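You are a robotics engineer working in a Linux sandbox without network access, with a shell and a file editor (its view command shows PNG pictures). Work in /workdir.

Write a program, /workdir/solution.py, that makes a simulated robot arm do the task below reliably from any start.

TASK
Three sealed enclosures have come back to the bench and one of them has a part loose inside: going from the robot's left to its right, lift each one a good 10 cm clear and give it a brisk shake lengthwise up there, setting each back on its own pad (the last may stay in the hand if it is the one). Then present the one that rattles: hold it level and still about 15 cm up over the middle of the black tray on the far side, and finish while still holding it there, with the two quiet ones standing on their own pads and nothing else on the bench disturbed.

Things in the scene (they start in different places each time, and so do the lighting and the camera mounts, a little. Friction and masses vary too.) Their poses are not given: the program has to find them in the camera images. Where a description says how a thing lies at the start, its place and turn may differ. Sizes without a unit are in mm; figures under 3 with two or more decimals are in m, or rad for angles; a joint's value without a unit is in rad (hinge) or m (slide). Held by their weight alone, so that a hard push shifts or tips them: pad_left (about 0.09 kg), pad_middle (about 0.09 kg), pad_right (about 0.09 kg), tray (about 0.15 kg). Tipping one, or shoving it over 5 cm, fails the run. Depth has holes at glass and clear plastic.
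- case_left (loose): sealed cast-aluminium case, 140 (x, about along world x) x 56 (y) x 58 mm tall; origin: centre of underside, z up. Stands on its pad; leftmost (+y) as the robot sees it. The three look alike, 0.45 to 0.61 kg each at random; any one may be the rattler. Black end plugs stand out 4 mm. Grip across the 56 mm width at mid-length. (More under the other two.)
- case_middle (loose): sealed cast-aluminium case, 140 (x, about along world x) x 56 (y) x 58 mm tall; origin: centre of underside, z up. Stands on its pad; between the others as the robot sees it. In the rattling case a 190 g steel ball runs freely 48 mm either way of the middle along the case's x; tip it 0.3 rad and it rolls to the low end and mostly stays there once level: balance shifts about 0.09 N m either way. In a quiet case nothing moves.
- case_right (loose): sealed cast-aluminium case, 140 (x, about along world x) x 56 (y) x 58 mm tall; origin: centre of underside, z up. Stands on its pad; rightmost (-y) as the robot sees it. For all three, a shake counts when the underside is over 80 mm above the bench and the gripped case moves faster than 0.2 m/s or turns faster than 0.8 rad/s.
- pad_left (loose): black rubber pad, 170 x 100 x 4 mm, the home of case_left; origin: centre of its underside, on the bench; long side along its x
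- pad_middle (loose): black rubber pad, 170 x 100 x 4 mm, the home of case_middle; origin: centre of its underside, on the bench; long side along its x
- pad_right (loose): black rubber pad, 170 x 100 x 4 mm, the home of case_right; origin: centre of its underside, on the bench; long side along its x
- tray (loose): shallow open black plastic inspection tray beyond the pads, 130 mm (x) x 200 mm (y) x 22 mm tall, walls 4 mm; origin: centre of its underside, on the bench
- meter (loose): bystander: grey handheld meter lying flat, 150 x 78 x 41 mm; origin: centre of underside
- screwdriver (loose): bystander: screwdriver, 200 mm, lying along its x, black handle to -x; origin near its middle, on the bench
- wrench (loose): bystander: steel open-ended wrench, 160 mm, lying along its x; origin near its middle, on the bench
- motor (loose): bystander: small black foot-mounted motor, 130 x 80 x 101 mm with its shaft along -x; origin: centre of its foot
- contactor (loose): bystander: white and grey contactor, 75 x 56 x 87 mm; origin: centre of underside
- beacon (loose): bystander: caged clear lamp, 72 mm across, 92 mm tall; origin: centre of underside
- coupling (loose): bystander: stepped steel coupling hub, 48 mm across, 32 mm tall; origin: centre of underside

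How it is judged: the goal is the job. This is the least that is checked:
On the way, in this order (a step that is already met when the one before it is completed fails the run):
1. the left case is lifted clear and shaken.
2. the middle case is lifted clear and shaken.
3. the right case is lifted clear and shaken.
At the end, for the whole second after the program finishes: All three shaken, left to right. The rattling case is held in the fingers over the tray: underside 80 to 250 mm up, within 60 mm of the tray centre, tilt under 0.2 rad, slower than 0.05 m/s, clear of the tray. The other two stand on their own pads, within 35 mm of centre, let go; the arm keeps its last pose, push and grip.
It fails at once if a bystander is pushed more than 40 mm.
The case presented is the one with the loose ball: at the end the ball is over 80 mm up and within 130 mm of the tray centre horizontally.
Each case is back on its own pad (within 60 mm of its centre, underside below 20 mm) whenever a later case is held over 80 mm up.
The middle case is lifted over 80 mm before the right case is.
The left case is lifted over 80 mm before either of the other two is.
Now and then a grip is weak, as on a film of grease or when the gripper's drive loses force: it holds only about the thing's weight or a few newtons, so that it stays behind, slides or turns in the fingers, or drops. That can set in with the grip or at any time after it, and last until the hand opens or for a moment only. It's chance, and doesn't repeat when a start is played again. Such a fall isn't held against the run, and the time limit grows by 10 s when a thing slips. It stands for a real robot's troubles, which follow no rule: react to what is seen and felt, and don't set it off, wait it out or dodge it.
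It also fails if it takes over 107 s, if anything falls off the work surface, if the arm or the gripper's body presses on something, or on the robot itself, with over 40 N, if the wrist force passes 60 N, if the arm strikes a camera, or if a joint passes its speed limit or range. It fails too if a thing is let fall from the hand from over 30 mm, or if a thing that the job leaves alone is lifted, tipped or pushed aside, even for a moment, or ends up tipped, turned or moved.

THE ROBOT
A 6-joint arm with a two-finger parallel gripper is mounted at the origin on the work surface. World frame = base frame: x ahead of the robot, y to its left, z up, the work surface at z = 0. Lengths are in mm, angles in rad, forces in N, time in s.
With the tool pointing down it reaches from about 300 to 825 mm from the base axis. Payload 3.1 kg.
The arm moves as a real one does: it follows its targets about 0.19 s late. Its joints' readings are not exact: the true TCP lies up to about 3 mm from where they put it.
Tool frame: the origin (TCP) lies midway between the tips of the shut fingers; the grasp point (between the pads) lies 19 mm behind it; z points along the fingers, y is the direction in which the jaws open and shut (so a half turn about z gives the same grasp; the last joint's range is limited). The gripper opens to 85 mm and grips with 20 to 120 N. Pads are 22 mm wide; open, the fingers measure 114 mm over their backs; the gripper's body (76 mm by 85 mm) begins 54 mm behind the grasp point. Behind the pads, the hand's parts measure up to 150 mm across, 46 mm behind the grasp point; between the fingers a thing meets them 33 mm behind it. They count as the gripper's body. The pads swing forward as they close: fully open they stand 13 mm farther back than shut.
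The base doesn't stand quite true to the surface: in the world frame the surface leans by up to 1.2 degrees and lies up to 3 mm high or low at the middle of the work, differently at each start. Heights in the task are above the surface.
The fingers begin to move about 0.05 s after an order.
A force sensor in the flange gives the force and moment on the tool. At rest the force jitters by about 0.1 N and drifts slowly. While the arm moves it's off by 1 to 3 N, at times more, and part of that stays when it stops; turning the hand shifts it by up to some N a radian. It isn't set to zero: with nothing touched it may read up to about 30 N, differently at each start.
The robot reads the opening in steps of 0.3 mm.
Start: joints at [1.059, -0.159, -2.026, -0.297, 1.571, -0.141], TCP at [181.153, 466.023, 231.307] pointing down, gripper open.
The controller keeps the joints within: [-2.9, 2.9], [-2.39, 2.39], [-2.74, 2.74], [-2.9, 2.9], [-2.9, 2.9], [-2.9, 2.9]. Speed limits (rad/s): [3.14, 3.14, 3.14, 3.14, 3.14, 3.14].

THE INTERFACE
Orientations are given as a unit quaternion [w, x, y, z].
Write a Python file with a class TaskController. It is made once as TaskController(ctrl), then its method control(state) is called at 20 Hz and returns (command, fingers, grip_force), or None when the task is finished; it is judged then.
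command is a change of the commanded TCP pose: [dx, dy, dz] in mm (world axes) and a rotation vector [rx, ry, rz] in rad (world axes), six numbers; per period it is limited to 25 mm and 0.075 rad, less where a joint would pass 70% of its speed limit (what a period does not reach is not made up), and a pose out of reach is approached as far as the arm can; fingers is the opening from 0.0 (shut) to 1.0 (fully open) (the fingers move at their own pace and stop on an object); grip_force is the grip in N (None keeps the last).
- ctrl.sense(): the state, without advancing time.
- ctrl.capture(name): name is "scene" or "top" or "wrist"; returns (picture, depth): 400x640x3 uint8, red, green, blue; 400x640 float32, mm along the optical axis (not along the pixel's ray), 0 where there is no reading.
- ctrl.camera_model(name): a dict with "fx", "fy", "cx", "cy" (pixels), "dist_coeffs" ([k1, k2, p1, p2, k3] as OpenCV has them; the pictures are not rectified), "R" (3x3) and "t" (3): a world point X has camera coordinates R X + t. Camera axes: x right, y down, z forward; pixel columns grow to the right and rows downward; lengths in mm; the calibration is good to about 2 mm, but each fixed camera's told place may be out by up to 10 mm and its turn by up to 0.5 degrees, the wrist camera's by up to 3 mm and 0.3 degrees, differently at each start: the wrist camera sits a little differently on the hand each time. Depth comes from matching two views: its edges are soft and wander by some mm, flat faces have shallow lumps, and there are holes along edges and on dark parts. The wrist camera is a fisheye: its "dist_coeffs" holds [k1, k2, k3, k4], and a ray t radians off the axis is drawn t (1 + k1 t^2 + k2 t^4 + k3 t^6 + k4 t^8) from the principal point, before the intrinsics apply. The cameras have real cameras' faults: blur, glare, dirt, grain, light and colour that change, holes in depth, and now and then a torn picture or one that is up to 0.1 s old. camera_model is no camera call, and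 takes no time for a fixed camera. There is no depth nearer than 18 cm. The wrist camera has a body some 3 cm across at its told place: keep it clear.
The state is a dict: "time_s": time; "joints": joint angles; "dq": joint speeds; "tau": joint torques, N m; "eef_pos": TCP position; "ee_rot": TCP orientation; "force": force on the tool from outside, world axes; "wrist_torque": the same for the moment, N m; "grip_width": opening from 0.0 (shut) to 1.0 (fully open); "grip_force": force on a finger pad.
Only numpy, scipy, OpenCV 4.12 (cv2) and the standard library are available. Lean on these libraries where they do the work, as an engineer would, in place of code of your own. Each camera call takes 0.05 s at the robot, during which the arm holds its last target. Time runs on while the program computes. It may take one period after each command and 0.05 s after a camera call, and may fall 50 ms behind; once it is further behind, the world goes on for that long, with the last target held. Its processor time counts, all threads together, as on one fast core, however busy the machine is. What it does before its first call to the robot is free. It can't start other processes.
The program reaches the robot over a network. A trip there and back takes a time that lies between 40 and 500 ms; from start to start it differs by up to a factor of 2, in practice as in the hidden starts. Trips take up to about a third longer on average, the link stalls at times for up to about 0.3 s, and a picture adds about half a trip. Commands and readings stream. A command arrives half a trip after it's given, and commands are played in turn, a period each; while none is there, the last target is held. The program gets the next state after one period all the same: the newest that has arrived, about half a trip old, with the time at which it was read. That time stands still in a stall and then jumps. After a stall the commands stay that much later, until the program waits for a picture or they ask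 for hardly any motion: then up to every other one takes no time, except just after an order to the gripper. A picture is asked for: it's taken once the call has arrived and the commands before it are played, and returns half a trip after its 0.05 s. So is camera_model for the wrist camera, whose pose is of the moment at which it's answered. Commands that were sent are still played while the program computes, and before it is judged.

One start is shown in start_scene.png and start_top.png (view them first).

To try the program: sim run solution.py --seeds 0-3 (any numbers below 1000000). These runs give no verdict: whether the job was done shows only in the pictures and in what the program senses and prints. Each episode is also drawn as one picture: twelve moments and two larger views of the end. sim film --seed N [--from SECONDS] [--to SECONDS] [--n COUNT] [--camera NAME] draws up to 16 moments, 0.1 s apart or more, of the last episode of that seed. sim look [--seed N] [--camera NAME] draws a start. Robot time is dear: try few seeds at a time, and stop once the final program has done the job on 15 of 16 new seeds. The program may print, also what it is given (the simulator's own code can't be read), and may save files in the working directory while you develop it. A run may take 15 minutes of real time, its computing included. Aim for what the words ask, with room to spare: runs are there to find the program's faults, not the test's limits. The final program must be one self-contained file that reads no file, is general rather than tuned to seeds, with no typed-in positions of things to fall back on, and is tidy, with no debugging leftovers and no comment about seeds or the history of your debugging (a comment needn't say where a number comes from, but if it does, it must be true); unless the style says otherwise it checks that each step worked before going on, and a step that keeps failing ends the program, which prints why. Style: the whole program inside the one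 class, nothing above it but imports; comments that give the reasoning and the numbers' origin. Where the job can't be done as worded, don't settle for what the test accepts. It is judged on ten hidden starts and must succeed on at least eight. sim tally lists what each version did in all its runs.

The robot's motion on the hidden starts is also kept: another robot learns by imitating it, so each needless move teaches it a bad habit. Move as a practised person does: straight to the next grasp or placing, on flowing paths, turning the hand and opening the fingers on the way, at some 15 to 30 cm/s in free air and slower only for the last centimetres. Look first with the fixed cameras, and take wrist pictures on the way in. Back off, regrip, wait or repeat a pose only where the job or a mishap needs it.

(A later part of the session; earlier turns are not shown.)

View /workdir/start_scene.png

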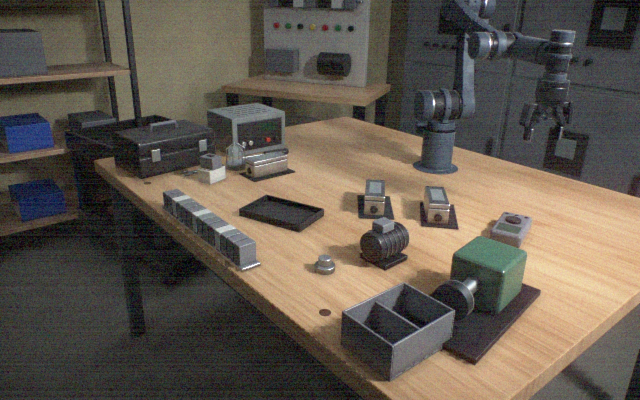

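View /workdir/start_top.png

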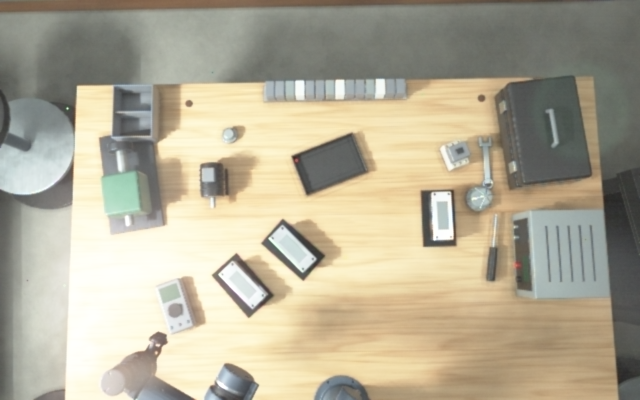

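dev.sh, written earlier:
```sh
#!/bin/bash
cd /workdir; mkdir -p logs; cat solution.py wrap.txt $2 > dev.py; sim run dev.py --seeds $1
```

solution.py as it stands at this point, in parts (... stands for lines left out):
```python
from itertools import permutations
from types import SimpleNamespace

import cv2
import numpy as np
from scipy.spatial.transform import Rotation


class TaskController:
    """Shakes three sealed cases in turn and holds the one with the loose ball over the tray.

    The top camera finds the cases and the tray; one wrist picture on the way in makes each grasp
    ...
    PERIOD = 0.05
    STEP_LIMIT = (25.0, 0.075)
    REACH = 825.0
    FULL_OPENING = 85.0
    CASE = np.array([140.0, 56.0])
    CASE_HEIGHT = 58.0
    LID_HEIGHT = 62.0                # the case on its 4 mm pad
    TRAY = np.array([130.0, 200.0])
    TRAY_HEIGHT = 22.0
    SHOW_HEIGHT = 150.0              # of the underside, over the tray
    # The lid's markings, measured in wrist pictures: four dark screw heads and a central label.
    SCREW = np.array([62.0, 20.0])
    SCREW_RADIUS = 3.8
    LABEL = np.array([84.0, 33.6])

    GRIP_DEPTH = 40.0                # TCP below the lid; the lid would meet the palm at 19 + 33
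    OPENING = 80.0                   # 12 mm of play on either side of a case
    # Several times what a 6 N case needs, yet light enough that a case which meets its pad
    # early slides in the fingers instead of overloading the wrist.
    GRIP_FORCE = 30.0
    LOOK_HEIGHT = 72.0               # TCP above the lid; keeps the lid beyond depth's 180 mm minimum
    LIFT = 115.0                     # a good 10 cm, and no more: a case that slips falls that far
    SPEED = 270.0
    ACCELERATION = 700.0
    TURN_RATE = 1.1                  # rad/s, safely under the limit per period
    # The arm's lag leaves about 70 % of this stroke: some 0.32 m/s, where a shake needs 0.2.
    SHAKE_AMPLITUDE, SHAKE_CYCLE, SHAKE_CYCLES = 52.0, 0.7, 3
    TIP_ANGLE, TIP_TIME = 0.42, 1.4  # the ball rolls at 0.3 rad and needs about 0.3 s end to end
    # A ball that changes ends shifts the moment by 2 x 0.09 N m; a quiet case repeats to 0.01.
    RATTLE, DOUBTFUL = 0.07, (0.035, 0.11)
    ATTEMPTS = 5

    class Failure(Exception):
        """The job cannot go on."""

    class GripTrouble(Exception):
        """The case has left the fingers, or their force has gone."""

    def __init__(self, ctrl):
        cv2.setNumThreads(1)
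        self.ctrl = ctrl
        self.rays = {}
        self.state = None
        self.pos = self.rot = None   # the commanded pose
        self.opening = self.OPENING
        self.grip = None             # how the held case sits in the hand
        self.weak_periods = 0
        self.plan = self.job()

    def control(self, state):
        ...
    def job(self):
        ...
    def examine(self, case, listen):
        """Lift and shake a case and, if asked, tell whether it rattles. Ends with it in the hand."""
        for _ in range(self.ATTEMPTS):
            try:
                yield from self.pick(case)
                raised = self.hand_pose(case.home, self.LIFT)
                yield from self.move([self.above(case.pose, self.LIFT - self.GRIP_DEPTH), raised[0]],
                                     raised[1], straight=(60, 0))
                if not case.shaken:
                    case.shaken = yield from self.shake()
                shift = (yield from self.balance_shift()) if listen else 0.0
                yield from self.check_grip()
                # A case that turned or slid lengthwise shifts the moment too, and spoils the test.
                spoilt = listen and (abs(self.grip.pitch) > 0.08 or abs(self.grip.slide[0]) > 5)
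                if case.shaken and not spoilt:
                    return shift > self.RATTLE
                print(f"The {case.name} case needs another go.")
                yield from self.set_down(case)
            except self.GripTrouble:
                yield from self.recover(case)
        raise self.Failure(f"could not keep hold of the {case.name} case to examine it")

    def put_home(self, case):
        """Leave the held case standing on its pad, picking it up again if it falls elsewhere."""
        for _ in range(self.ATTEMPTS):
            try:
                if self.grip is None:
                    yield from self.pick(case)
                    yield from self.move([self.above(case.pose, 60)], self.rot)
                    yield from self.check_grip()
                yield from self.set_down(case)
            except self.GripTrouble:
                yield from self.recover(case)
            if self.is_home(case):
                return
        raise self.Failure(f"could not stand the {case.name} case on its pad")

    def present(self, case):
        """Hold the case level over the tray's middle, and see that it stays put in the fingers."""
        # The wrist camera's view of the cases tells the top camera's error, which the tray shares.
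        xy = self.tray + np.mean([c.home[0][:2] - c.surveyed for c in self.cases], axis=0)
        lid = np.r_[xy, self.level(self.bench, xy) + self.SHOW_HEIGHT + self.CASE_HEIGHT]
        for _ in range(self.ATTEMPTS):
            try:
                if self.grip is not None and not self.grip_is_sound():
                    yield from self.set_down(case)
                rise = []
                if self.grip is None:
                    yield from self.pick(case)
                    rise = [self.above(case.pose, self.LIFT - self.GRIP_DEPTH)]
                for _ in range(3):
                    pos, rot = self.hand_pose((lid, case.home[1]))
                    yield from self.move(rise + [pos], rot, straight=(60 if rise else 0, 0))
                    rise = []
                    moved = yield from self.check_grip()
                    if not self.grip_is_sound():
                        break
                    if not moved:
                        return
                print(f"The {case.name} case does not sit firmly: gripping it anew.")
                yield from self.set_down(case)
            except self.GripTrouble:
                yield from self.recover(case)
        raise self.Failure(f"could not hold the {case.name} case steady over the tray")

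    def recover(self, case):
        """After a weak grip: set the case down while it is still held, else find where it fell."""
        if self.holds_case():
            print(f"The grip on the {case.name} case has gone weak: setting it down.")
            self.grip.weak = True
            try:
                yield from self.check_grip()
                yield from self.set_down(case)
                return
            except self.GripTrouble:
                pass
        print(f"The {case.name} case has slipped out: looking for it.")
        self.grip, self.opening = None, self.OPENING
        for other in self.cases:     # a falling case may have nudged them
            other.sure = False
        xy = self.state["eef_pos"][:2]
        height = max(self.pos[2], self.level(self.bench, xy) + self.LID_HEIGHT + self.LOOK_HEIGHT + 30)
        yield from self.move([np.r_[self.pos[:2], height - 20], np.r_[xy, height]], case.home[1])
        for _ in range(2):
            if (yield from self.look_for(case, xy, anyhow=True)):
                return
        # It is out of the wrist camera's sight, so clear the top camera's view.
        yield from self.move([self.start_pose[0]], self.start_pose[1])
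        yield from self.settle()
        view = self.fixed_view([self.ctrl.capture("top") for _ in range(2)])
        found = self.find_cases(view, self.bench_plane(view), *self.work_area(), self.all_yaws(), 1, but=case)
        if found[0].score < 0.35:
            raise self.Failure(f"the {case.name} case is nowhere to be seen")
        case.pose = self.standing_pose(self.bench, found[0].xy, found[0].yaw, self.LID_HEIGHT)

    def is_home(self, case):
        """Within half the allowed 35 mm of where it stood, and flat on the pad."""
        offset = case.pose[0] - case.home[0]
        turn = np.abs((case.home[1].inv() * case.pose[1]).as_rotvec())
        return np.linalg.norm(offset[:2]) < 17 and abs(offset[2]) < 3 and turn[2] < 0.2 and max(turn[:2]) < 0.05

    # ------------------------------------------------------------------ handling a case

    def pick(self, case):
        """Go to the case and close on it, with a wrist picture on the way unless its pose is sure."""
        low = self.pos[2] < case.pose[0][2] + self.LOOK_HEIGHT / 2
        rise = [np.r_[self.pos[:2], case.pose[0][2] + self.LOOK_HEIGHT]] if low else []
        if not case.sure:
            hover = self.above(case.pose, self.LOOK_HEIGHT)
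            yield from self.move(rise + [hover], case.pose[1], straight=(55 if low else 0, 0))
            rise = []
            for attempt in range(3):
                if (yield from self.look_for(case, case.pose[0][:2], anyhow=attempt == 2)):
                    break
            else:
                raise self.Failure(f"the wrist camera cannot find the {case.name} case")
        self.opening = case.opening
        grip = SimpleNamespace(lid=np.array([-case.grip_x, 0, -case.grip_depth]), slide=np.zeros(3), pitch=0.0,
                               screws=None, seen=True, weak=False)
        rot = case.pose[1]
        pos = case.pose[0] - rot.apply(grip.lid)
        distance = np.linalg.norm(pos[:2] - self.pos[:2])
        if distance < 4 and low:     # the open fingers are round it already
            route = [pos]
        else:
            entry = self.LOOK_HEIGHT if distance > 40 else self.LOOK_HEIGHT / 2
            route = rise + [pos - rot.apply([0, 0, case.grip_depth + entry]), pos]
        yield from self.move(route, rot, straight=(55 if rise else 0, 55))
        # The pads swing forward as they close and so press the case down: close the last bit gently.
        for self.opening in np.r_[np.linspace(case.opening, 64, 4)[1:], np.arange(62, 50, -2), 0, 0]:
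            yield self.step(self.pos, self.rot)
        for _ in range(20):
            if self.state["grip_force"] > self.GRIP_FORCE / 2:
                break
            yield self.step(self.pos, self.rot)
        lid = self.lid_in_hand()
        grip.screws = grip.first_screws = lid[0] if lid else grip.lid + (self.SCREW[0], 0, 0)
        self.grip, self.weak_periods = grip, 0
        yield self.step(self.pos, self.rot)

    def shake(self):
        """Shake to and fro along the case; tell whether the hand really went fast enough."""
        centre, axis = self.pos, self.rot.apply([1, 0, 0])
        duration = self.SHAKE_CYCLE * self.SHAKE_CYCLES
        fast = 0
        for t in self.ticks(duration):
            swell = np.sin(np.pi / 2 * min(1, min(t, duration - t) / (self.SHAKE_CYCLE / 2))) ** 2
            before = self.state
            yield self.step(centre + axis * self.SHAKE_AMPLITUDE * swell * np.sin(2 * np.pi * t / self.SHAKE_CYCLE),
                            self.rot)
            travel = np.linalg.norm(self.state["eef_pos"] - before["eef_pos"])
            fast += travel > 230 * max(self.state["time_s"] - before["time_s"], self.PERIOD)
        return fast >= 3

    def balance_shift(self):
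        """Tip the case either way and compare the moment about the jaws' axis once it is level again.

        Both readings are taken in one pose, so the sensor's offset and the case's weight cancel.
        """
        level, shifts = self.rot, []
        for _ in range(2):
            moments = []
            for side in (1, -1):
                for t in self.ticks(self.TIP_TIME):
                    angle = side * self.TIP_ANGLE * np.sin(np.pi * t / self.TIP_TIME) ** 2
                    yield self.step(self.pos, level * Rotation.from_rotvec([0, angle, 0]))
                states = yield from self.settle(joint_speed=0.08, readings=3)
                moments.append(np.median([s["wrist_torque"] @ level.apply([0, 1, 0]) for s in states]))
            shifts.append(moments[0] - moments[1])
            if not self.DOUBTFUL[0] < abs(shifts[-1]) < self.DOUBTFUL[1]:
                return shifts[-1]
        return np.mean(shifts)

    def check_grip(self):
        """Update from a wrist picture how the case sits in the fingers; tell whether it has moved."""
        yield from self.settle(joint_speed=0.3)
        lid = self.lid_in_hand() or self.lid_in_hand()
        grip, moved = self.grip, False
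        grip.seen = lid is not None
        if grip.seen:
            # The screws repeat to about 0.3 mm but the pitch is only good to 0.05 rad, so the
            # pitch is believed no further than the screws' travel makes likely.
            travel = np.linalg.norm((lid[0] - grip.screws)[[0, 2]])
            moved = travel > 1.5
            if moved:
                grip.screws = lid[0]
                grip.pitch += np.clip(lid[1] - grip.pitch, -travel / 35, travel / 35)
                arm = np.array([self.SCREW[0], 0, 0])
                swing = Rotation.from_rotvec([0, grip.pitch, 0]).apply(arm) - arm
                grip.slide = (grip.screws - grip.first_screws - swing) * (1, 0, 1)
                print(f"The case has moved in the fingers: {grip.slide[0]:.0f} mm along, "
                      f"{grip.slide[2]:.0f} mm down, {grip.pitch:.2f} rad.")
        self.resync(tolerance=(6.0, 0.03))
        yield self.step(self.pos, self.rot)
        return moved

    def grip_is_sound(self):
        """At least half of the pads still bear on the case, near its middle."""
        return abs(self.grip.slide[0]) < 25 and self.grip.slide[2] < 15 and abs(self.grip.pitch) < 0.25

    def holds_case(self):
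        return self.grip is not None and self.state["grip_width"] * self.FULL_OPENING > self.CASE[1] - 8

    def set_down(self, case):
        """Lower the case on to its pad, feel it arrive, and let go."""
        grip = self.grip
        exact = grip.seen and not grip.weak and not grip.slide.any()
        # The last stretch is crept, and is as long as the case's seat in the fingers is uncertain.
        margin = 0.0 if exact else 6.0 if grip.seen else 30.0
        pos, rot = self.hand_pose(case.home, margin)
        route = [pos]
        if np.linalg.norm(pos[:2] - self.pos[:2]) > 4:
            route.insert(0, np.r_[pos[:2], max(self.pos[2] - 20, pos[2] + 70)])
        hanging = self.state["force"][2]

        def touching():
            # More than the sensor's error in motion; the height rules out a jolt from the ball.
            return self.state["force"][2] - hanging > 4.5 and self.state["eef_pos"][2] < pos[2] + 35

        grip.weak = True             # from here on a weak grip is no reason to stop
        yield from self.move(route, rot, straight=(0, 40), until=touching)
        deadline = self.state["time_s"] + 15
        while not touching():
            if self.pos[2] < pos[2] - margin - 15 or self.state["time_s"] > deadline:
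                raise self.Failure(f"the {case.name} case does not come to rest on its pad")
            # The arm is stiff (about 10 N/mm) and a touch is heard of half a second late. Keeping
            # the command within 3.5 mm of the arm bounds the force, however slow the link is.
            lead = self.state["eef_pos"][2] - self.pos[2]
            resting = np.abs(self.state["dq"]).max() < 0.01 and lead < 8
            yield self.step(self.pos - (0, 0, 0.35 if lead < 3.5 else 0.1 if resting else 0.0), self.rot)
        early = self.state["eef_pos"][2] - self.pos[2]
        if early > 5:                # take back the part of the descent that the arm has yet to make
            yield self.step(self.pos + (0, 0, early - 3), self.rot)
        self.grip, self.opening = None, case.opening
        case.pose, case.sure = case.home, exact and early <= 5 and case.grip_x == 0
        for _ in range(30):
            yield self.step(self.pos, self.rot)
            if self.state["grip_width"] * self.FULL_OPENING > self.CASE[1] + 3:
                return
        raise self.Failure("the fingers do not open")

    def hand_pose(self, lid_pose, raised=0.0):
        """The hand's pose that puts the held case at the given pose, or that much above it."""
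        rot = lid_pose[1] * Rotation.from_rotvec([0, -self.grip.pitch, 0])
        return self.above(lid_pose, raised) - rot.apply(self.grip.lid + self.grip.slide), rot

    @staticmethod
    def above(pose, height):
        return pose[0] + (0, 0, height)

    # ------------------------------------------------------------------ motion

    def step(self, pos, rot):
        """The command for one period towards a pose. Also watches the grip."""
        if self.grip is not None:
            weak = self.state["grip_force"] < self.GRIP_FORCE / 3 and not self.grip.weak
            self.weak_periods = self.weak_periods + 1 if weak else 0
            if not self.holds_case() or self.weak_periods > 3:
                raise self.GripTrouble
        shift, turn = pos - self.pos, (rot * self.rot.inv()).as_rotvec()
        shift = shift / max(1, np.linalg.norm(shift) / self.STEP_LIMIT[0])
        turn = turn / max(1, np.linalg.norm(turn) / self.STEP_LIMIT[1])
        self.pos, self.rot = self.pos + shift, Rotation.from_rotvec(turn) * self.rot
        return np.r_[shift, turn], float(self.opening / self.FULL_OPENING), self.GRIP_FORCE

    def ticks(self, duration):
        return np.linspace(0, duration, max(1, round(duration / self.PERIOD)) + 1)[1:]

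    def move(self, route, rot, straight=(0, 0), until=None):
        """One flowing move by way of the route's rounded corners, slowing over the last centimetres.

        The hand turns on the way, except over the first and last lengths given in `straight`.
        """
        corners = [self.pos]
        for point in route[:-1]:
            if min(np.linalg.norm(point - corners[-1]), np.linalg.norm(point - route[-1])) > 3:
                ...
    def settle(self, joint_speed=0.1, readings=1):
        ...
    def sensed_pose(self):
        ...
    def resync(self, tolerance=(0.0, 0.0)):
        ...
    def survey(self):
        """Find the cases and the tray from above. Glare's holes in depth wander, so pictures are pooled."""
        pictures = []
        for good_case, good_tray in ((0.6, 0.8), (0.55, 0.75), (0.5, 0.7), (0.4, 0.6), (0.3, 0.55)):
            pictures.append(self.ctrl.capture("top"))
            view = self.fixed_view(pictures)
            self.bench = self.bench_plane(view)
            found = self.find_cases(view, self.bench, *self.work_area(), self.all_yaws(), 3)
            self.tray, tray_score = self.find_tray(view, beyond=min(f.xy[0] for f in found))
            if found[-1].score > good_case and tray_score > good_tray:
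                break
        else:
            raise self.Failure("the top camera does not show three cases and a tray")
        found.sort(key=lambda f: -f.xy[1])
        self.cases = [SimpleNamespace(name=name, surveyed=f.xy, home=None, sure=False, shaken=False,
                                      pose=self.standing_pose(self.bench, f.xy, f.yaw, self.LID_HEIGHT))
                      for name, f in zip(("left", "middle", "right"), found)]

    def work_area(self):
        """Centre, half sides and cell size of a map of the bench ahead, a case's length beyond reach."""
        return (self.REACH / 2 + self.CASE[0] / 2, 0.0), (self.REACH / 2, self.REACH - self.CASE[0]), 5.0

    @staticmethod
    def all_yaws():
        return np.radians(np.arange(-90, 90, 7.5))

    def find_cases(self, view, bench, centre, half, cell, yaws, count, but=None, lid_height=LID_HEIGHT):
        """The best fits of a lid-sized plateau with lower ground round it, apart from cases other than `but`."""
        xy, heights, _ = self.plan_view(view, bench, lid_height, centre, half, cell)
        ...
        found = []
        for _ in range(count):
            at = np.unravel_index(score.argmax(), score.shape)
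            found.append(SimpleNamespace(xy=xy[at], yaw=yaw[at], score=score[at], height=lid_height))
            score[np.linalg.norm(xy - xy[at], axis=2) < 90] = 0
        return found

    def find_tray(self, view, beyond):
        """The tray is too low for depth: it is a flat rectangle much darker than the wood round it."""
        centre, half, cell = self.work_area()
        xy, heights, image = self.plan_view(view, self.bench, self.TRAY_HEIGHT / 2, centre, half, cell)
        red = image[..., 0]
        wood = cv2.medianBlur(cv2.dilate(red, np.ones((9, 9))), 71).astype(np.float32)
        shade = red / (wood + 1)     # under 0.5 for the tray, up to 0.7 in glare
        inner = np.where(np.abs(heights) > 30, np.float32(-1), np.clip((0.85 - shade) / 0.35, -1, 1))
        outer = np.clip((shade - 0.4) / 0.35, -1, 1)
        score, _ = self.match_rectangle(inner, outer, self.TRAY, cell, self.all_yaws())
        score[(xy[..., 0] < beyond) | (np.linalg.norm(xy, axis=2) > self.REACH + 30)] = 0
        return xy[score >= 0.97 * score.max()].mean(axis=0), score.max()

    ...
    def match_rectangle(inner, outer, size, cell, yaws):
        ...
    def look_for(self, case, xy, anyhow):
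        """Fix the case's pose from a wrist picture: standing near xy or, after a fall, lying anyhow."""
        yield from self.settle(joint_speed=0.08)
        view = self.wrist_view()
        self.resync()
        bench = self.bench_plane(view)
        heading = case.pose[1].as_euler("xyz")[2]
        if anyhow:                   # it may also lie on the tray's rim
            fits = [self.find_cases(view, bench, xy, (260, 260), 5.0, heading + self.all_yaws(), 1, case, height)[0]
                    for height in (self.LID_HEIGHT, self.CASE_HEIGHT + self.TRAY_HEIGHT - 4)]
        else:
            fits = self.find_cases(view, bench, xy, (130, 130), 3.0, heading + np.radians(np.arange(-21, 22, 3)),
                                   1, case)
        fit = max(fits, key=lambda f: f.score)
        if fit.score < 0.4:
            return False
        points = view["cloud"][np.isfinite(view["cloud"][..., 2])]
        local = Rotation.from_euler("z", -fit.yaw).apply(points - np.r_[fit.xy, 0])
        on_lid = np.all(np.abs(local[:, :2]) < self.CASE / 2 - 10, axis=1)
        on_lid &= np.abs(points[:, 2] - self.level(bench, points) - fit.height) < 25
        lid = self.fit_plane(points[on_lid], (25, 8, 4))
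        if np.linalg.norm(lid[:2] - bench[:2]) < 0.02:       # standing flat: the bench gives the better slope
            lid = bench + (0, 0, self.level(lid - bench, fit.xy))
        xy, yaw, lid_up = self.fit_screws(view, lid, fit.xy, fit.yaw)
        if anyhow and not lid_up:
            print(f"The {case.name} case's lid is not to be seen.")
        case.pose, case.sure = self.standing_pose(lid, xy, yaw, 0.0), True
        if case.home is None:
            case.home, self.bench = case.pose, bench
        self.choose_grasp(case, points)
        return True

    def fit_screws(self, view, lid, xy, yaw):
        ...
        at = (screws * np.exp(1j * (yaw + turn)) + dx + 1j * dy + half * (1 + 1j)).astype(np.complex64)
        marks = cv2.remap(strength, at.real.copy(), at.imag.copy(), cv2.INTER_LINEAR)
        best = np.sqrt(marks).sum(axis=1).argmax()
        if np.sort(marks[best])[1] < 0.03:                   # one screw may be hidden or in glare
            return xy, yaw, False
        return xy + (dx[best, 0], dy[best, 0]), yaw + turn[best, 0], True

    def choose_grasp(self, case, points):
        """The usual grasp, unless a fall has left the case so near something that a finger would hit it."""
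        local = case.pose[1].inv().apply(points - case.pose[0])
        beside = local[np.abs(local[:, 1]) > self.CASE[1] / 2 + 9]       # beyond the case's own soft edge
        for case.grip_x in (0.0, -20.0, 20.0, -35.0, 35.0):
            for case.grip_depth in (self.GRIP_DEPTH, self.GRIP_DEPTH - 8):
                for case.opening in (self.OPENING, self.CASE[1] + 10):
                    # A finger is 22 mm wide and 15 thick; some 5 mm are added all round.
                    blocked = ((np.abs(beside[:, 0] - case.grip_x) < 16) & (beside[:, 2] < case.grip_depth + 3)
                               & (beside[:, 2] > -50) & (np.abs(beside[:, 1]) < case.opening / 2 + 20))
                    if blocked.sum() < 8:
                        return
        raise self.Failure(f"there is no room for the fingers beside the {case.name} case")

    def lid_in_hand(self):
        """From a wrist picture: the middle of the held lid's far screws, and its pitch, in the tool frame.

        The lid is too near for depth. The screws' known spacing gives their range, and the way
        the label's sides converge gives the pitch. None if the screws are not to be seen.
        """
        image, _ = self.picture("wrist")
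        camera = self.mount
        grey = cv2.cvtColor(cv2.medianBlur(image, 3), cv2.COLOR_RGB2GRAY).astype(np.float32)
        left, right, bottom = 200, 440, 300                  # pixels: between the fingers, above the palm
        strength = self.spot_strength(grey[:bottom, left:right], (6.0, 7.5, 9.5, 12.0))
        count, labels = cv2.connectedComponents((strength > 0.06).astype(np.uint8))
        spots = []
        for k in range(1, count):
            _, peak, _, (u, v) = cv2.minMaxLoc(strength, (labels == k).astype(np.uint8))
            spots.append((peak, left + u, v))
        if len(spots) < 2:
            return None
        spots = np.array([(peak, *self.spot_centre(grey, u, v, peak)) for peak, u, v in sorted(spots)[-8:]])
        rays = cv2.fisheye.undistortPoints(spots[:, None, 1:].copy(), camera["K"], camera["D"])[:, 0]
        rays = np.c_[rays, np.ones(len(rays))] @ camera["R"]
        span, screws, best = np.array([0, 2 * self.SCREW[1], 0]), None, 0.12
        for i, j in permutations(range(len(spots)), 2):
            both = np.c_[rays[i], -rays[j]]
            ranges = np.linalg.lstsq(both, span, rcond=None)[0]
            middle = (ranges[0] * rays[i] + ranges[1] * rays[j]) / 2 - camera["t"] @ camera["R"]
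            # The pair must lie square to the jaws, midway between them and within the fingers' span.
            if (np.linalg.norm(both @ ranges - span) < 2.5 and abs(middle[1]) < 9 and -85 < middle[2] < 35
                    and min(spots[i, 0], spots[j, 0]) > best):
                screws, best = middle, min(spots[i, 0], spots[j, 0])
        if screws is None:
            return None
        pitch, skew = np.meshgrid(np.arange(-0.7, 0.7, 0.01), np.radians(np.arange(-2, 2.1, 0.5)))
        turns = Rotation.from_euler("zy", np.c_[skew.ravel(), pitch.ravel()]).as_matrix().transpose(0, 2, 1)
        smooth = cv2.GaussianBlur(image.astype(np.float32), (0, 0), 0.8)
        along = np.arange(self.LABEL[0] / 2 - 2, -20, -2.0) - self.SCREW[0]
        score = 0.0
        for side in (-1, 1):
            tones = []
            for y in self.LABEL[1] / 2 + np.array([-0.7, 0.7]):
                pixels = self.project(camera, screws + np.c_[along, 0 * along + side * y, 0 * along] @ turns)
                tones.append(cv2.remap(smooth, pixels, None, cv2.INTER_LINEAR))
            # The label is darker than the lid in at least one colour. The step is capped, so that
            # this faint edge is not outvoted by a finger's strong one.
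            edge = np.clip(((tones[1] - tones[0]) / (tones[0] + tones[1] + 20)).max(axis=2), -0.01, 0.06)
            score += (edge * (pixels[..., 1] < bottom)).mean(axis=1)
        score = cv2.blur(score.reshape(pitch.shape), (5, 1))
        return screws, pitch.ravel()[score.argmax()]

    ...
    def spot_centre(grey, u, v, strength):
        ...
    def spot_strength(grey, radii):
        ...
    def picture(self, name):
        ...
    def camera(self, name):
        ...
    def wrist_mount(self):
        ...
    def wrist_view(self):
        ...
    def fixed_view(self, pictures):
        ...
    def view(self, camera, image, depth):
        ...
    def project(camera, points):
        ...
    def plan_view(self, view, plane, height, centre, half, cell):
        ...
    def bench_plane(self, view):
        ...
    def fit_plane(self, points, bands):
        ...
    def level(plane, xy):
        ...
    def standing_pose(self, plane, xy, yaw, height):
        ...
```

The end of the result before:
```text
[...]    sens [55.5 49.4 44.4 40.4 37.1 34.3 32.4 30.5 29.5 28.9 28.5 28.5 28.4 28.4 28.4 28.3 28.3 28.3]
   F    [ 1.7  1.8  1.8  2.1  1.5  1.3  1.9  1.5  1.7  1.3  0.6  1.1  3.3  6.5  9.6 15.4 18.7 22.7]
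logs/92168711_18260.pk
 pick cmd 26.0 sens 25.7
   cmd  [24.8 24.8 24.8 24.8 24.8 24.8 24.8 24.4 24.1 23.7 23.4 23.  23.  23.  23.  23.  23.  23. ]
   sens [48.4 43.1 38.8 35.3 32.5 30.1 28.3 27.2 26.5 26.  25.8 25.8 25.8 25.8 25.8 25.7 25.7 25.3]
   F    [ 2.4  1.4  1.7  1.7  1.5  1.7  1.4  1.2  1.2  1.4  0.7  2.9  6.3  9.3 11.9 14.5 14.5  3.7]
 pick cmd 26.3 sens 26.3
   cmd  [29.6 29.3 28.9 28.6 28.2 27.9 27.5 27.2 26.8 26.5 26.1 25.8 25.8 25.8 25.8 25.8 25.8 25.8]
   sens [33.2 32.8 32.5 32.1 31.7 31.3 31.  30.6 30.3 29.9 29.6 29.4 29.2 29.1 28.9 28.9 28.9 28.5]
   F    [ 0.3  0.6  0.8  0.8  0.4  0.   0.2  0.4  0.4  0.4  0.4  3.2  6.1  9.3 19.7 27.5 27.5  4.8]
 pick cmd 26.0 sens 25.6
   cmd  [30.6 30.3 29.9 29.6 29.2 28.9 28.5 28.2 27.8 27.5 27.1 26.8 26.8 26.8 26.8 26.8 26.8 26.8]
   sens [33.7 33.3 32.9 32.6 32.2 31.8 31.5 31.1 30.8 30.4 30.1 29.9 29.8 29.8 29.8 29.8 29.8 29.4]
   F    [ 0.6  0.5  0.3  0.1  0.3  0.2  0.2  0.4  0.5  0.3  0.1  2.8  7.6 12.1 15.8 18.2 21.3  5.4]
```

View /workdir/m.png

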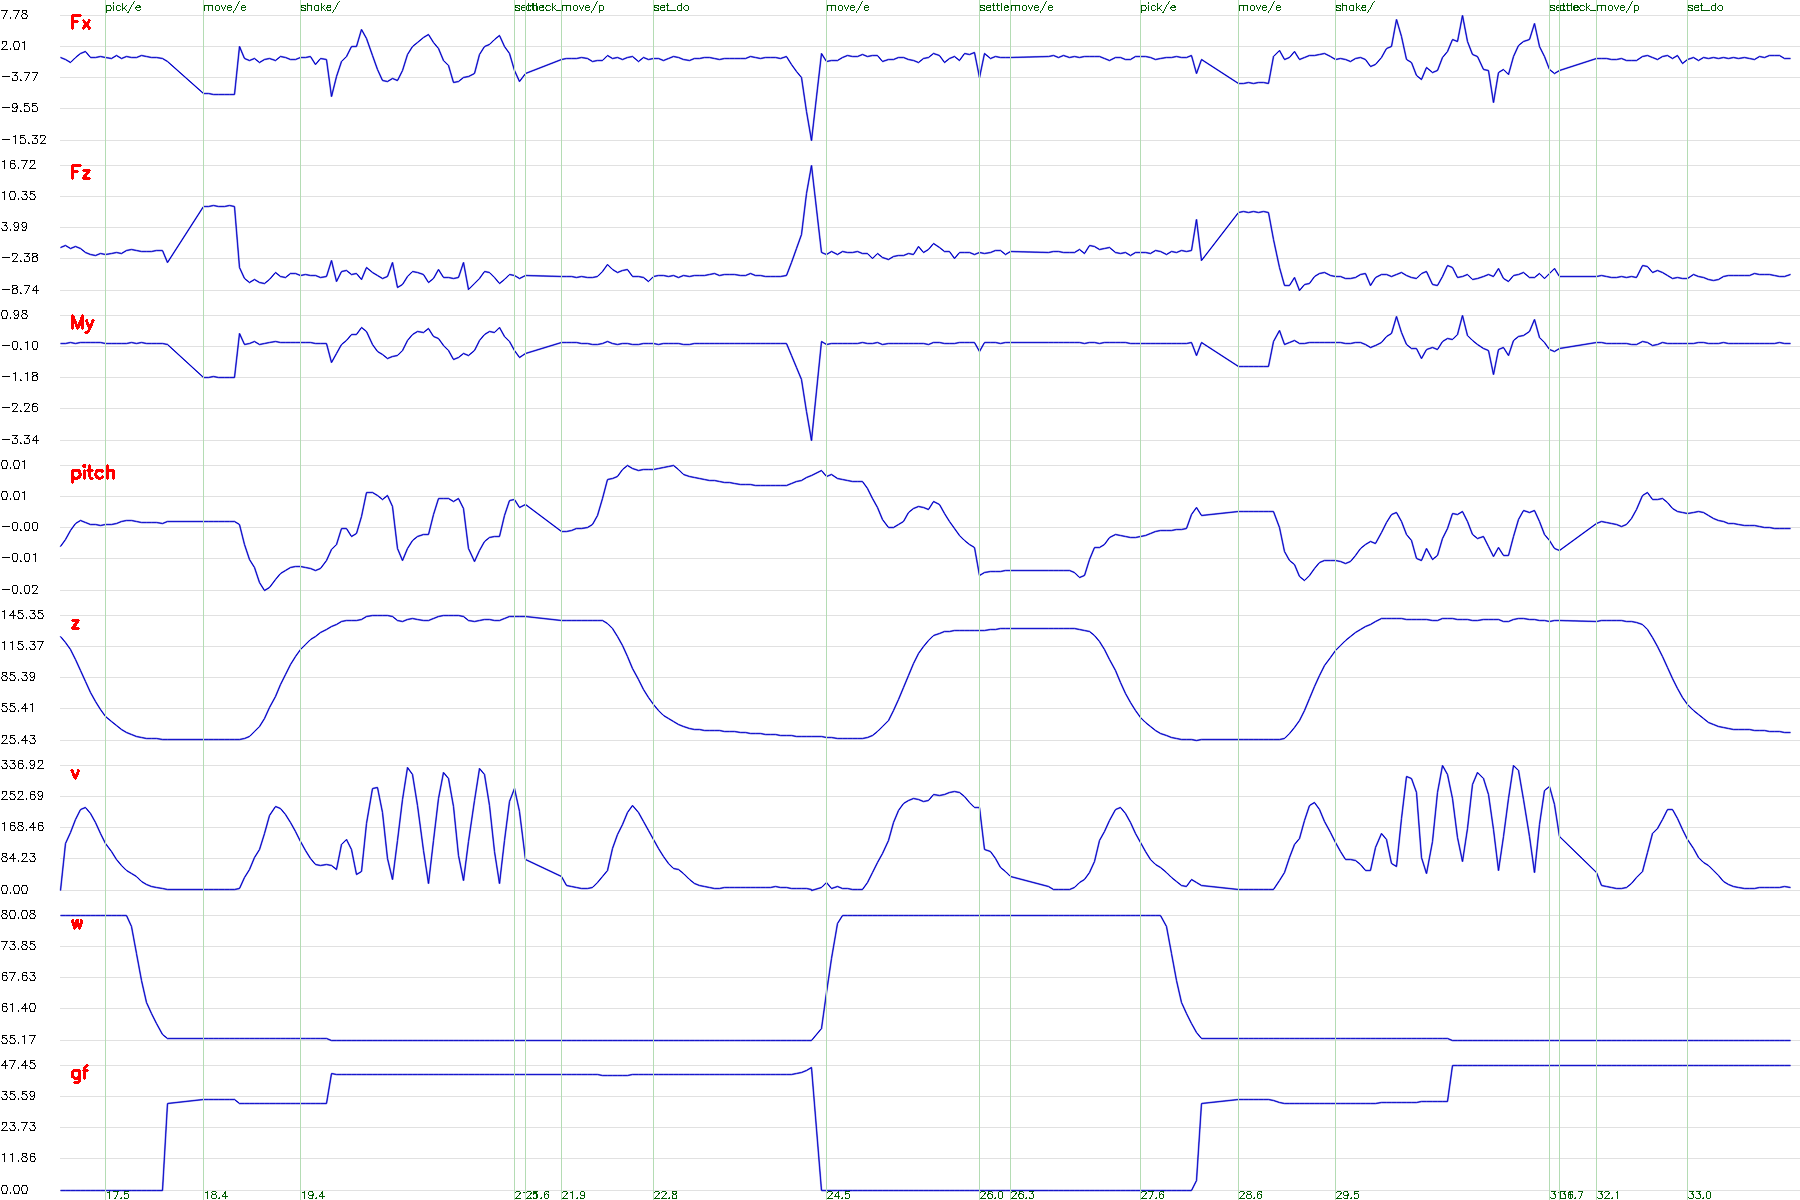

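```bash
cd /workdir; python3 - <<'E'
s=open('solution.py').read()
def rep(a,b):
    global s
    assert s.count(a)==1,a
    s=s.replace(a,b)
def between(a,b,new):
    global s
    i=s.index(a);j=s.index(b,i);s=s[:i]+new+s[j:]
rep("from scipy.spatial.transform","from scipy.spatial import KDTree\nfrom scipy.spatial.transform")
rep('''    # Several times what a 6 N case needs, yet light enough that a case which meets its pad
    # early slides in the fingers instead of overloading the wrist.
''','''    # Several times what a 6 N case needs. The pads swing forward as they close, and a hard grip
    # presses the case down with nearly all the force that the wrist may take.
''')
rep('''    ATTEMPTS = 5
''','''    ROLL = 1.0                       # a case's nearly square section topples from 0.8 rad on
    ATTEMPTS = 5
''')
rep("        self.opening = self.OPENING\n        self.grip = None ","        self.opening, self.force = self.OPENING, self.GRIP_FORCE\n        self.grip = None ")
rep("float(self.opening / self.FULL_OPENING), self.GRIP_FORCE","float(self.opening / self.FULL_OPENING), self.force")
rep('self.GRIP_FORCE / 3 and not self.grip.weak','self.GRIP_FORCE / 2 and not self.grip.committed')
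rep('''                yield from self.set_down(case)
            except self.GripTrouble:
                yield from self.recover(case)
            if self.is_home(case):''','''                if not (yield from self.set_down(case)):
                    yield from self.inspect(case)
            except self.GripTrouble:
                yield from self.recover(case)
            if self.is_home(case):''')
between("    def recover(","        print(f\"The {case.name} case has slipped out",'''    def recover(self, case):
        """After a weak grip: set the case down while it is still held, else find where it fell."""
        if self.holds_case():
            print(f"The grip on the {case.name} case has gone weak: letting go of it.")
            self.grip.committed = self.grip.weak = True
            try:
                if np.linalg.norm(self.pos - self.grip.taken_at) < 20:
                    yield from self.move([self.grip.taken_at + (0, 0, 2)], self.rot)
                    yield from self.settle()
                    yield from self.let_go(case.opening)
                else:
                    yield from self.check_grip()
                    yield from self.set_down(case)
                return
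            except self.GripTrouble:
                pass
''')
rep('''        self.grip, self.opening = None, self.OPENING
''','''        self.grip, self.opening, case.fallen = None, self.OPENING, True
''')
rep("np.r_[xy, height]], case.home[1])","np.r_[xy, height]], case.home[1], straight=(40, 0))")
rep('''            if (yield from self.look_for(case, xy, anyhow=True)):
                return
''','''            if (yield from self.look_for(case, xy, anyhow=True)):
                case.sure = case.upright     # a slanting view may just have missed the screws
                return
''')
rep('''        case.pose = self.standing_pose(self.bench, found[0].xy, found[0].yaw, self.LID_HEIGHT)
''','''        case.pose = self.standing_pose(self.bench, found[0].xy, found[0].yaw, self.LID_HEIGHT)
        yield from self.inspect(case)
''')
rep("        return np.linalg.norm(offset[:2]) < 17 and abs(offset[2]) < 3 and turn[2] < 0.2 and max(turn[:2]) < 0.05",
"""        return (case.upright and np.linalg.norm(offset[:2]) < 17 and abs(offset[2]) < 3
                and turn[2] < 0.2 and max(turn[:2]) < 0.05)""")
between("    def pick(","    def shake(",'''    def pick(self, case):
        """Take hold of the case, with a wrist picture on the way unless its pose is sure."""
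        for _ in range(self.ATTEMPTS):
            if not case.sure:
                yield from self.inspect(case)
            if case.upright:
                yield from self.grasp(case, case.grip_depth)
                return
            yield from self.roll_over(case)
        raise self.Failure(f"could not turn the {case.name} case lid up")

    def way_out(self):
        """The corner over which the open hand leaves a case, if it is down at one."""
        lid = self.level(self.bench, self.pos) + self.LID_HEIGHT
        return [np.r_[self.pos[:2], lid + self.LOOK_HEIGHT]] if self.pos[2] < lid + self.LOOK_HEIGHT / 2 else []

    def inspect(self, case):
        """Go over the case and fix its pose with the wrist camera."""
        rise = self.way_out()
        yield from self.move(rise + [self.above(case.pose, self.LOOK_HEIGHT)], case.pose[1],
                             straight=(55 if rise else 0, 0))
        for anyhow in (False, False, True):
            if (yield from self.look_for(case, case.pose[0][:2], anyhow)):
                return
        raise self.Failure(f"the wrist camera cannot find the {case.name} case")

    def grasp(self, case, depth):
        """Come down round the case and close on it."""
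        grip = SimpleNamespace(lid=np.array([-case.grip_x, 0, -depth]), slide=np.zeros(3), pitch=0.0,
                               screws=None, seen=True, weak=False, committed=False)
        rot = case.pose[1]
        pos = grip.taken_at = case.pose[0] - rot.apply(grip.lid)
        # Gripped off its middle, a case twists the pads: squeeze harder.
        self.opening, self.force = case.opening, self.GRIP_FORCE + abs(case.grip_x)
        rise, distance = self.way_out(), np.linalg.norm(pos[:2] - self.pos[:2])
        if rise and distance < 4:    # the open fingers are round it already
            route = [pos]
        else:
            entry = self.LOOK_HEIGHT if distance > 40 else self.LOOK_HEIGHT / 2
            route = rise + [pos - rot.apply([0, 0, depth + entry]), pos]
        yield from self.move(route, rot, straight=(55 if rise else 0, 55))
        # The last 8 mm are closed slowly, so that the pads do not knock the case down on its pad.
        for self.opening in np.r_[np.linspace(case.opening, 64, 4)[1:], np.arange(62, 50, -2), 0, 0]:
            yield self.step(self.pos, self.rot)
        for _ in range(20):
            if self.state["grip_force"] > self.GRIP_FORCE / 2:
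                break
            yield self.step(self.pos, self.rot)
        if case.upright:             # the picture against which a slip will show
            lid, expected = self.lid_in_hand(), grip.lid + (self.SCREW[0], 0, 0)
            plausible = lid is not None and np.linalg.norm(lid[0] - expected) < 15
            grip.screws = grip.first_screws = lid[0] if plausible else expected
        self.grip, self.weak_periods = grip, 0
        if self.state["grip_force"] < self.GRIP_FORCE / 2:
            raise self.GripTrouble
        yield self.step(self.pos, self.rot)

    def roll_over(self, case):
        """Give a case that fell on its side or lid a quarter turn about its length, towards lid up.

        On a free part of the bench it is stood on an edge, past its balance, and let topple.
        """
        print(f"The {case.name} case has fallen over: rolling it back.")
        xy, yaw = self.free_spot(case)
        depth = 27.0                 # shallow, so that the lower finger stays off the bench
        yield from self.grasp(case, depth)
        self.grip.committed, self.force = True, 2 * self.GRIP_FORCE
        half = self.CASE_HEIGHT / 2
        centre, flat = self.standing_pose(self.bench, xy, yaw, half * (np.sin(self.ROLL) + np.cos(self.ROLL)))
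        rot = flat * Rotation.from_rotvec([-case.lid_side * self.ROLL, 0, 0])
        pos = centre + rot.apply([case.grip_x, 0, depth - half])
        yield from self.move([np.r_[self.pos[:2], pos[2] + self.LIFT], pos + (0, 0, self.LIFT), pos + (0, 0, 50)],
                             rot, straight=(70, 20))
        yield from self.settle()
        yield from self.lower([pos + (0, 0, 10)], rot, floor=pos[2] - 10)
        yield from self.let_go(self.CASE_HEIGHT + 8)
        yield from self.move([self.pos - rot.apply([0, 0, 80])], rot)
        self.opening = self.OPENING
        xy = xy - flat.apply([0, case.lid_side * half, 0])[:2]
        case.pose, case.sure = self.standing_pose(self.bench, xy, yaw, self.CASE_HEIGHT), False

''')
rep("        lid = self.lid_in_hand() or self.lid_in_hand()\n        grip, moved = self.grip, False\n",
"        grip, moved = self.grip, False\n        lid = None if grip.screws is None else self.lid_in_hand() or self.lid_in_hand()\n")
between("    def set_down(","    def hand_pose(",'''    def set_down(self, case):
        """Lower the case on to its pad and let go; tell whether it was felt to arrive."""
        grip, felt = self.grip, None
        grip.committed = True
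        for attempt in range(3):
            # The last stretch is crept, and is as long as the case's seat in the fingers is uncertain.
            slip = np.linalg.norm(grip.slide) + self.SCREW[0] * abs(grip.pitch)
            margin = 30.0 if not grip.seen else 7.0 if grip.weak else 2.0 + min(slip, 5.0)
            pos, rot = self.hand_pose(case.home, margin)
            route = [pos]
            if np.linalg.norm(pos[:2] - self.pos[:2]) > 12:
                route.insert(0, np.r_[pos[:2], max(self.pos[2] - 20, pos[2] + 60)])
            # In a weak grip the case slides up unfelt; by this height it stands for certain.
            floor = min(pos[2] - margin, case.home[0][2] + grip.lid[2]) - 7
            felt = yield from self.lower(route, rot, floor, mind_slips=attempt < 2)
            if felt is not None:
                break
            yield from self.check_grip()
        yield from self.let_go(self.OPENING)
        case.pose, case.sure = case.home, felt and margin < 7 and case.grip_x == 0
        return felt

    def lower(self, route, rot, floor, mind_slips=False):
        """Follow the route, then creep down until the case touches (True) or to the floor (False).

        A slip on the way, which shows as a step in the pads' force, ends the descent (None).
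        """
        start = self.state

        def touching():
            # More than the sensor's error in motion; the height rules out the jolt of setting off.
            return self.state["force"][2] - start["force"][2] > 4.5 and self.state["eef_pos"][2] < route[-1][2] + 35

        def slipped():
            return mind_slips and abs(self.state["grip_force"] - start["grip_force"]) > 6 and not touching()

        yield from self.move(route, rot, straight=(0, 40), until=lambda: touching() or slipped())
        for _ in self.ticks(20):
            lead = self.state["eef_pos"][2] - self.pos[2]
            if slipped():
                if self.pos[2] < route[-1][2] + 15:
                    yield self.step(self.pos + (0, 0, 15), self.rot)
                return None
            if touching() and lead <= 5:
                return True
            if touching():           # early: take back what the arm has yet to descend, and feel again
                pos = self.pos + (0, 0, lead - 2)
                for _ in self.ticks(0.6):
                    yield self.step(pos, self.rot)
            elif self.pos[2] < floor:
                return False
            else:
                # The arm is stiff (about 10 N/mm) and a touch is heard of half a second late. Keeping
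                # the command within 3.5 mm of the arm bounds the force, however slow the link is.
                resting = np.abs(self.state["dq"]).max() < 0.01 and lead < 8
                yield self.step(self.pos - (0, 0, 0.35 if lead < 3.5 else 0.1 if resting else 0.0), self.rot)
        raise self.Failure("the hand does not come down")

    def let_go(self, opening):
        held = self.state["grip_width"]
        self.grip, self.opening = None, opening
        for _ in self.ticks(2):
            yield self.step(self.pos, self.rot)
            if (self.state["grip_width"] - held) * self.FULL_OPENING > 3:
                return
        raise self.Failure("the fingers do not open")

''')
rep('''            self.tray, tray_score = self.find_tray(view, beyond=min(f.xy[0] for f in found))
''','''            xy, heights, shade = self.shade_map(view)
            self.tray, tray_score = self.find_tray(xy, heights, shade, beyond=min(f.xy[0] for f in found))
''')
rep('''        found.sort(key''','''        # Whatever is raised or dark: pads, tray and bystanders. Lone cells are noise.
        self.clutter = xy[cv2.medianBlur(((np.abs(heights) > 20) | (shade < 0.45)).astype(np.uint8), 3) > 0]
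        found.sort(key''')
rep("home=None, sure=False, shaken=False,\n","home=None, sure=False, shaken=False, fallen=False,\n")
between("    def find_tray(","        inner = np.where(np.abs(heights) > 30",'''    def shade_map(self, view):
        """The work area's cells, their heights, and their brightness as a share of the wood's round them."""
        xy, heights, image = self.plan_view(view, self.bench, self.TRAY_HEIGHT / 2, *self.work_area())
        red = image[..., 0]
        wood = cv2.medianBlur(cv2.dilate(red, np.ones((9, 9))), 71).astype(np.float32)
        return xy, heights, red / (wood + 1)

    def find_tray(self, xy, heights, shade, beyond):
        """The tray is too low for depth: it is a flat rectangle with a shade under 0.5, or 0.7 in glare."""
''')
rep("self.TRAY, cell, self.all_yaws())","self.TRAY, self.work_area()[2], self.all_yaws())")
rep('''    @staticmethod
    def match_rectangle''','''    def survey_error(self):
        """How far the top camera misplaces things, going by the cases that the wrist camera has seen."""
        return np.mean([c.home[0][:2] - c.surveyed for c in self.cases if c.home is not None], axis=0)

    def free_spot(self, case):
        """A place and heading, near the case, with room for it and for the hand leaning 20 cm to its side."""
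        along, aside = np.meshgrid(np.linspace(-85, 95, 8), np.linspace(-45, 200, 10))
        footprint = (along + 1j * case.lid_side * aside).ravel()
        radius, bearing, turn = (a.reshape(-1, 1) for a in np.meshgrid(
            np.arange(320, 600, 20), np.arange(-0.9, 0.91, 0.1), (-0.4, 0.0, 0.4)))
        centres = radius * np.exp(1j * bearing)
        covered = centres + footprint * np.exp(1j * (bearing + turn))
        room, _ = KDTree(self.clutter + self.survey_error()).query(np.dstack([covered.real, covered.imag]),
                                                                  distance_upper_bound=45)
        room = np.minimum(room.min(axis=1), 45)
        best = (room - np.abs(centres[:, 0] - complex(*case.pose[0][:2])) / 50).argmax()
        if room[best] < 15:
            raise self.Failure(f"there is no room to turn the {case.name} case over")
        return np.array([centres[best, 0].real, centres[best, 0].imag]), (bearing + turn)[best, 0]

    @staticmethod
    def match_rectangle''')
rep('''        # The wrist camera's view of the cases tells the top camera's error, which the tray shares.
        xy = self.tray + np.mean([c.home[0][:2] - c.surveyed for c in self.cases], axis=0)
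''','''        xy = self.tray + self.survey_error()
''')
between("        xy, yaw, lid_up = self.fit_screws","        if case.home is None",'''        xy, yaw, screws_seen = self.fit_screws(view, lid, fit.xy, fit.yaw)
        case.pose, case.sure = self.standing_pose(lid, xy, yaw, 0.0), True
        case.upright = screws_seen or not case.fallen
        if not case.upright:
            case.lid_side = self.seam_side(view, case.pose)
''')
rep('''    def choose_grasp(''','''    def seam_side(self, view, pose):
        """To which side (+1 or -1 along y) a fallen case's lid faces, by the dark seam some 16 mm off the middle.

        The underside has no seam, and from there either way leads on to a side.
        """
        y, x = np.meshgrid(np.arange(-26, 26.1, 0.5), np.arange(-55, 56, 2))
        points = pose[0] + np.dstack([x, y, 0 * x]) @ pose[1].as_matrix().T
        grey = cv2.cvtColor(view["image"], cv2.COLOR_RGB2GRAY)
        across = cv2.remap(grey, self.project(view, points), None, cv2.INTER_LINEAR).astype(np.float32).mean(axis=0)
        groove = cv2.morphologyEx(across[None], cv2.MORPH_BLACKHAT, np.ones((1, 15)))[0]
        return 1 if groove[y[0] > 8].max() > groove[y[0] < -8].max() else -1

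    def choose_grasp(''')
rep("None, 0.12","None, 0.07")
open('solution.py','w').write(s)
w=open('wrap.txt').read()
w=w.replace("(case.grip_x,case.grip_depth,case.opening)","(case.grip_x,case.grip_depth,case.opening,'' if case.upright else 'SIDE %d'%case.lid_side)")
open('wrap.txt','w').write(w)
E
sed -i "s/DROPS=.*/DROPS={('shake',1):17}/" drop.txt; ./dev.sh 5-6 drop.txt | grep -v "inhand ("
```

```text
seed 5: ran (48.09 s, 0.12 s of it while the program computed)
  peaks (forces smoothed over 0.04 s; joint_speed as a share of its limit): {'wrist_N': 12.73, 'joint_speed': 0.4}
  printed:
    /workdir/logs/92174547_2605.pk
    3.0 look left False True [429.5  213.5   64.68] [-3.12 -0.01  0.24] 0.0 40.0 80.0 
    6.8 DROP
    7.2 The grip on the left case has gone weak: letting go of it.
    7.3 The left case has slipped out: looking for it.
    8.8 NO SCREWS
    8.8 look left True True [514.26 125.11  59.07] [-3.12 -0.01  0.11] -35.0 40.0 66.0 SIDE -1
    10.3 NO SCREWS
    10.3 look left False True [516.26 121.11  58.69] [-3.12 -0.01  0.06] -35.0 40.0 80.0 SIDE 1
    10.3 The left case has fallen over: rolling it back.
    20.2 NO SCREWS
    20.2 look left False True [ 236.97 -220.05   50.44] [-3.11  0.01 -1.15] 0.0 40.0 80.0 SIDE 1
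    20.2 The left case has fallen over: rolling it back.
    46.6 Stopped: the hand does not come down
seed 6: ran (38.8 s, 0.11 s of it while the program computed)
  peaks (forces smoothed over 0.04 s; joint_speed as a share of its limit): {'wrist_N': 10.0, 'joint_speed': 0.32}
  printed:
    /workdir/logs/92174546_2607.pk
    3.3 look left False True [496.   145.    71.42] [-3.14  0.01  0.05] 0.0 40.0 80.0 
    6.9 DROP
    7.3 The grip on the left case has gone weak: letting go of it.
    7.5 The left case has slipped out: looking for it.
    8.9 NO SCREWS
    8.9 look left True True [540.04  46.32  64.25] [-3.14  0.01  0.05] -20.0 40.0 66.0 SIDE 1
    10.4 NO SCREWS
    10.4 look left False True [542.04  45.32  63.9 ] [-3.14  0.01 -0.06] 0.0 40.0 66.0 SIDE 1
    10.4 The left case has fallen over: rolling it back.
    37.3 Stopped: the hand does not come down
seed 5 drawn, picture: /workdir/pics/film_34_5.png
seed 6 drawn, picture: /workdir/pics/film_34_6.png
2 run
```

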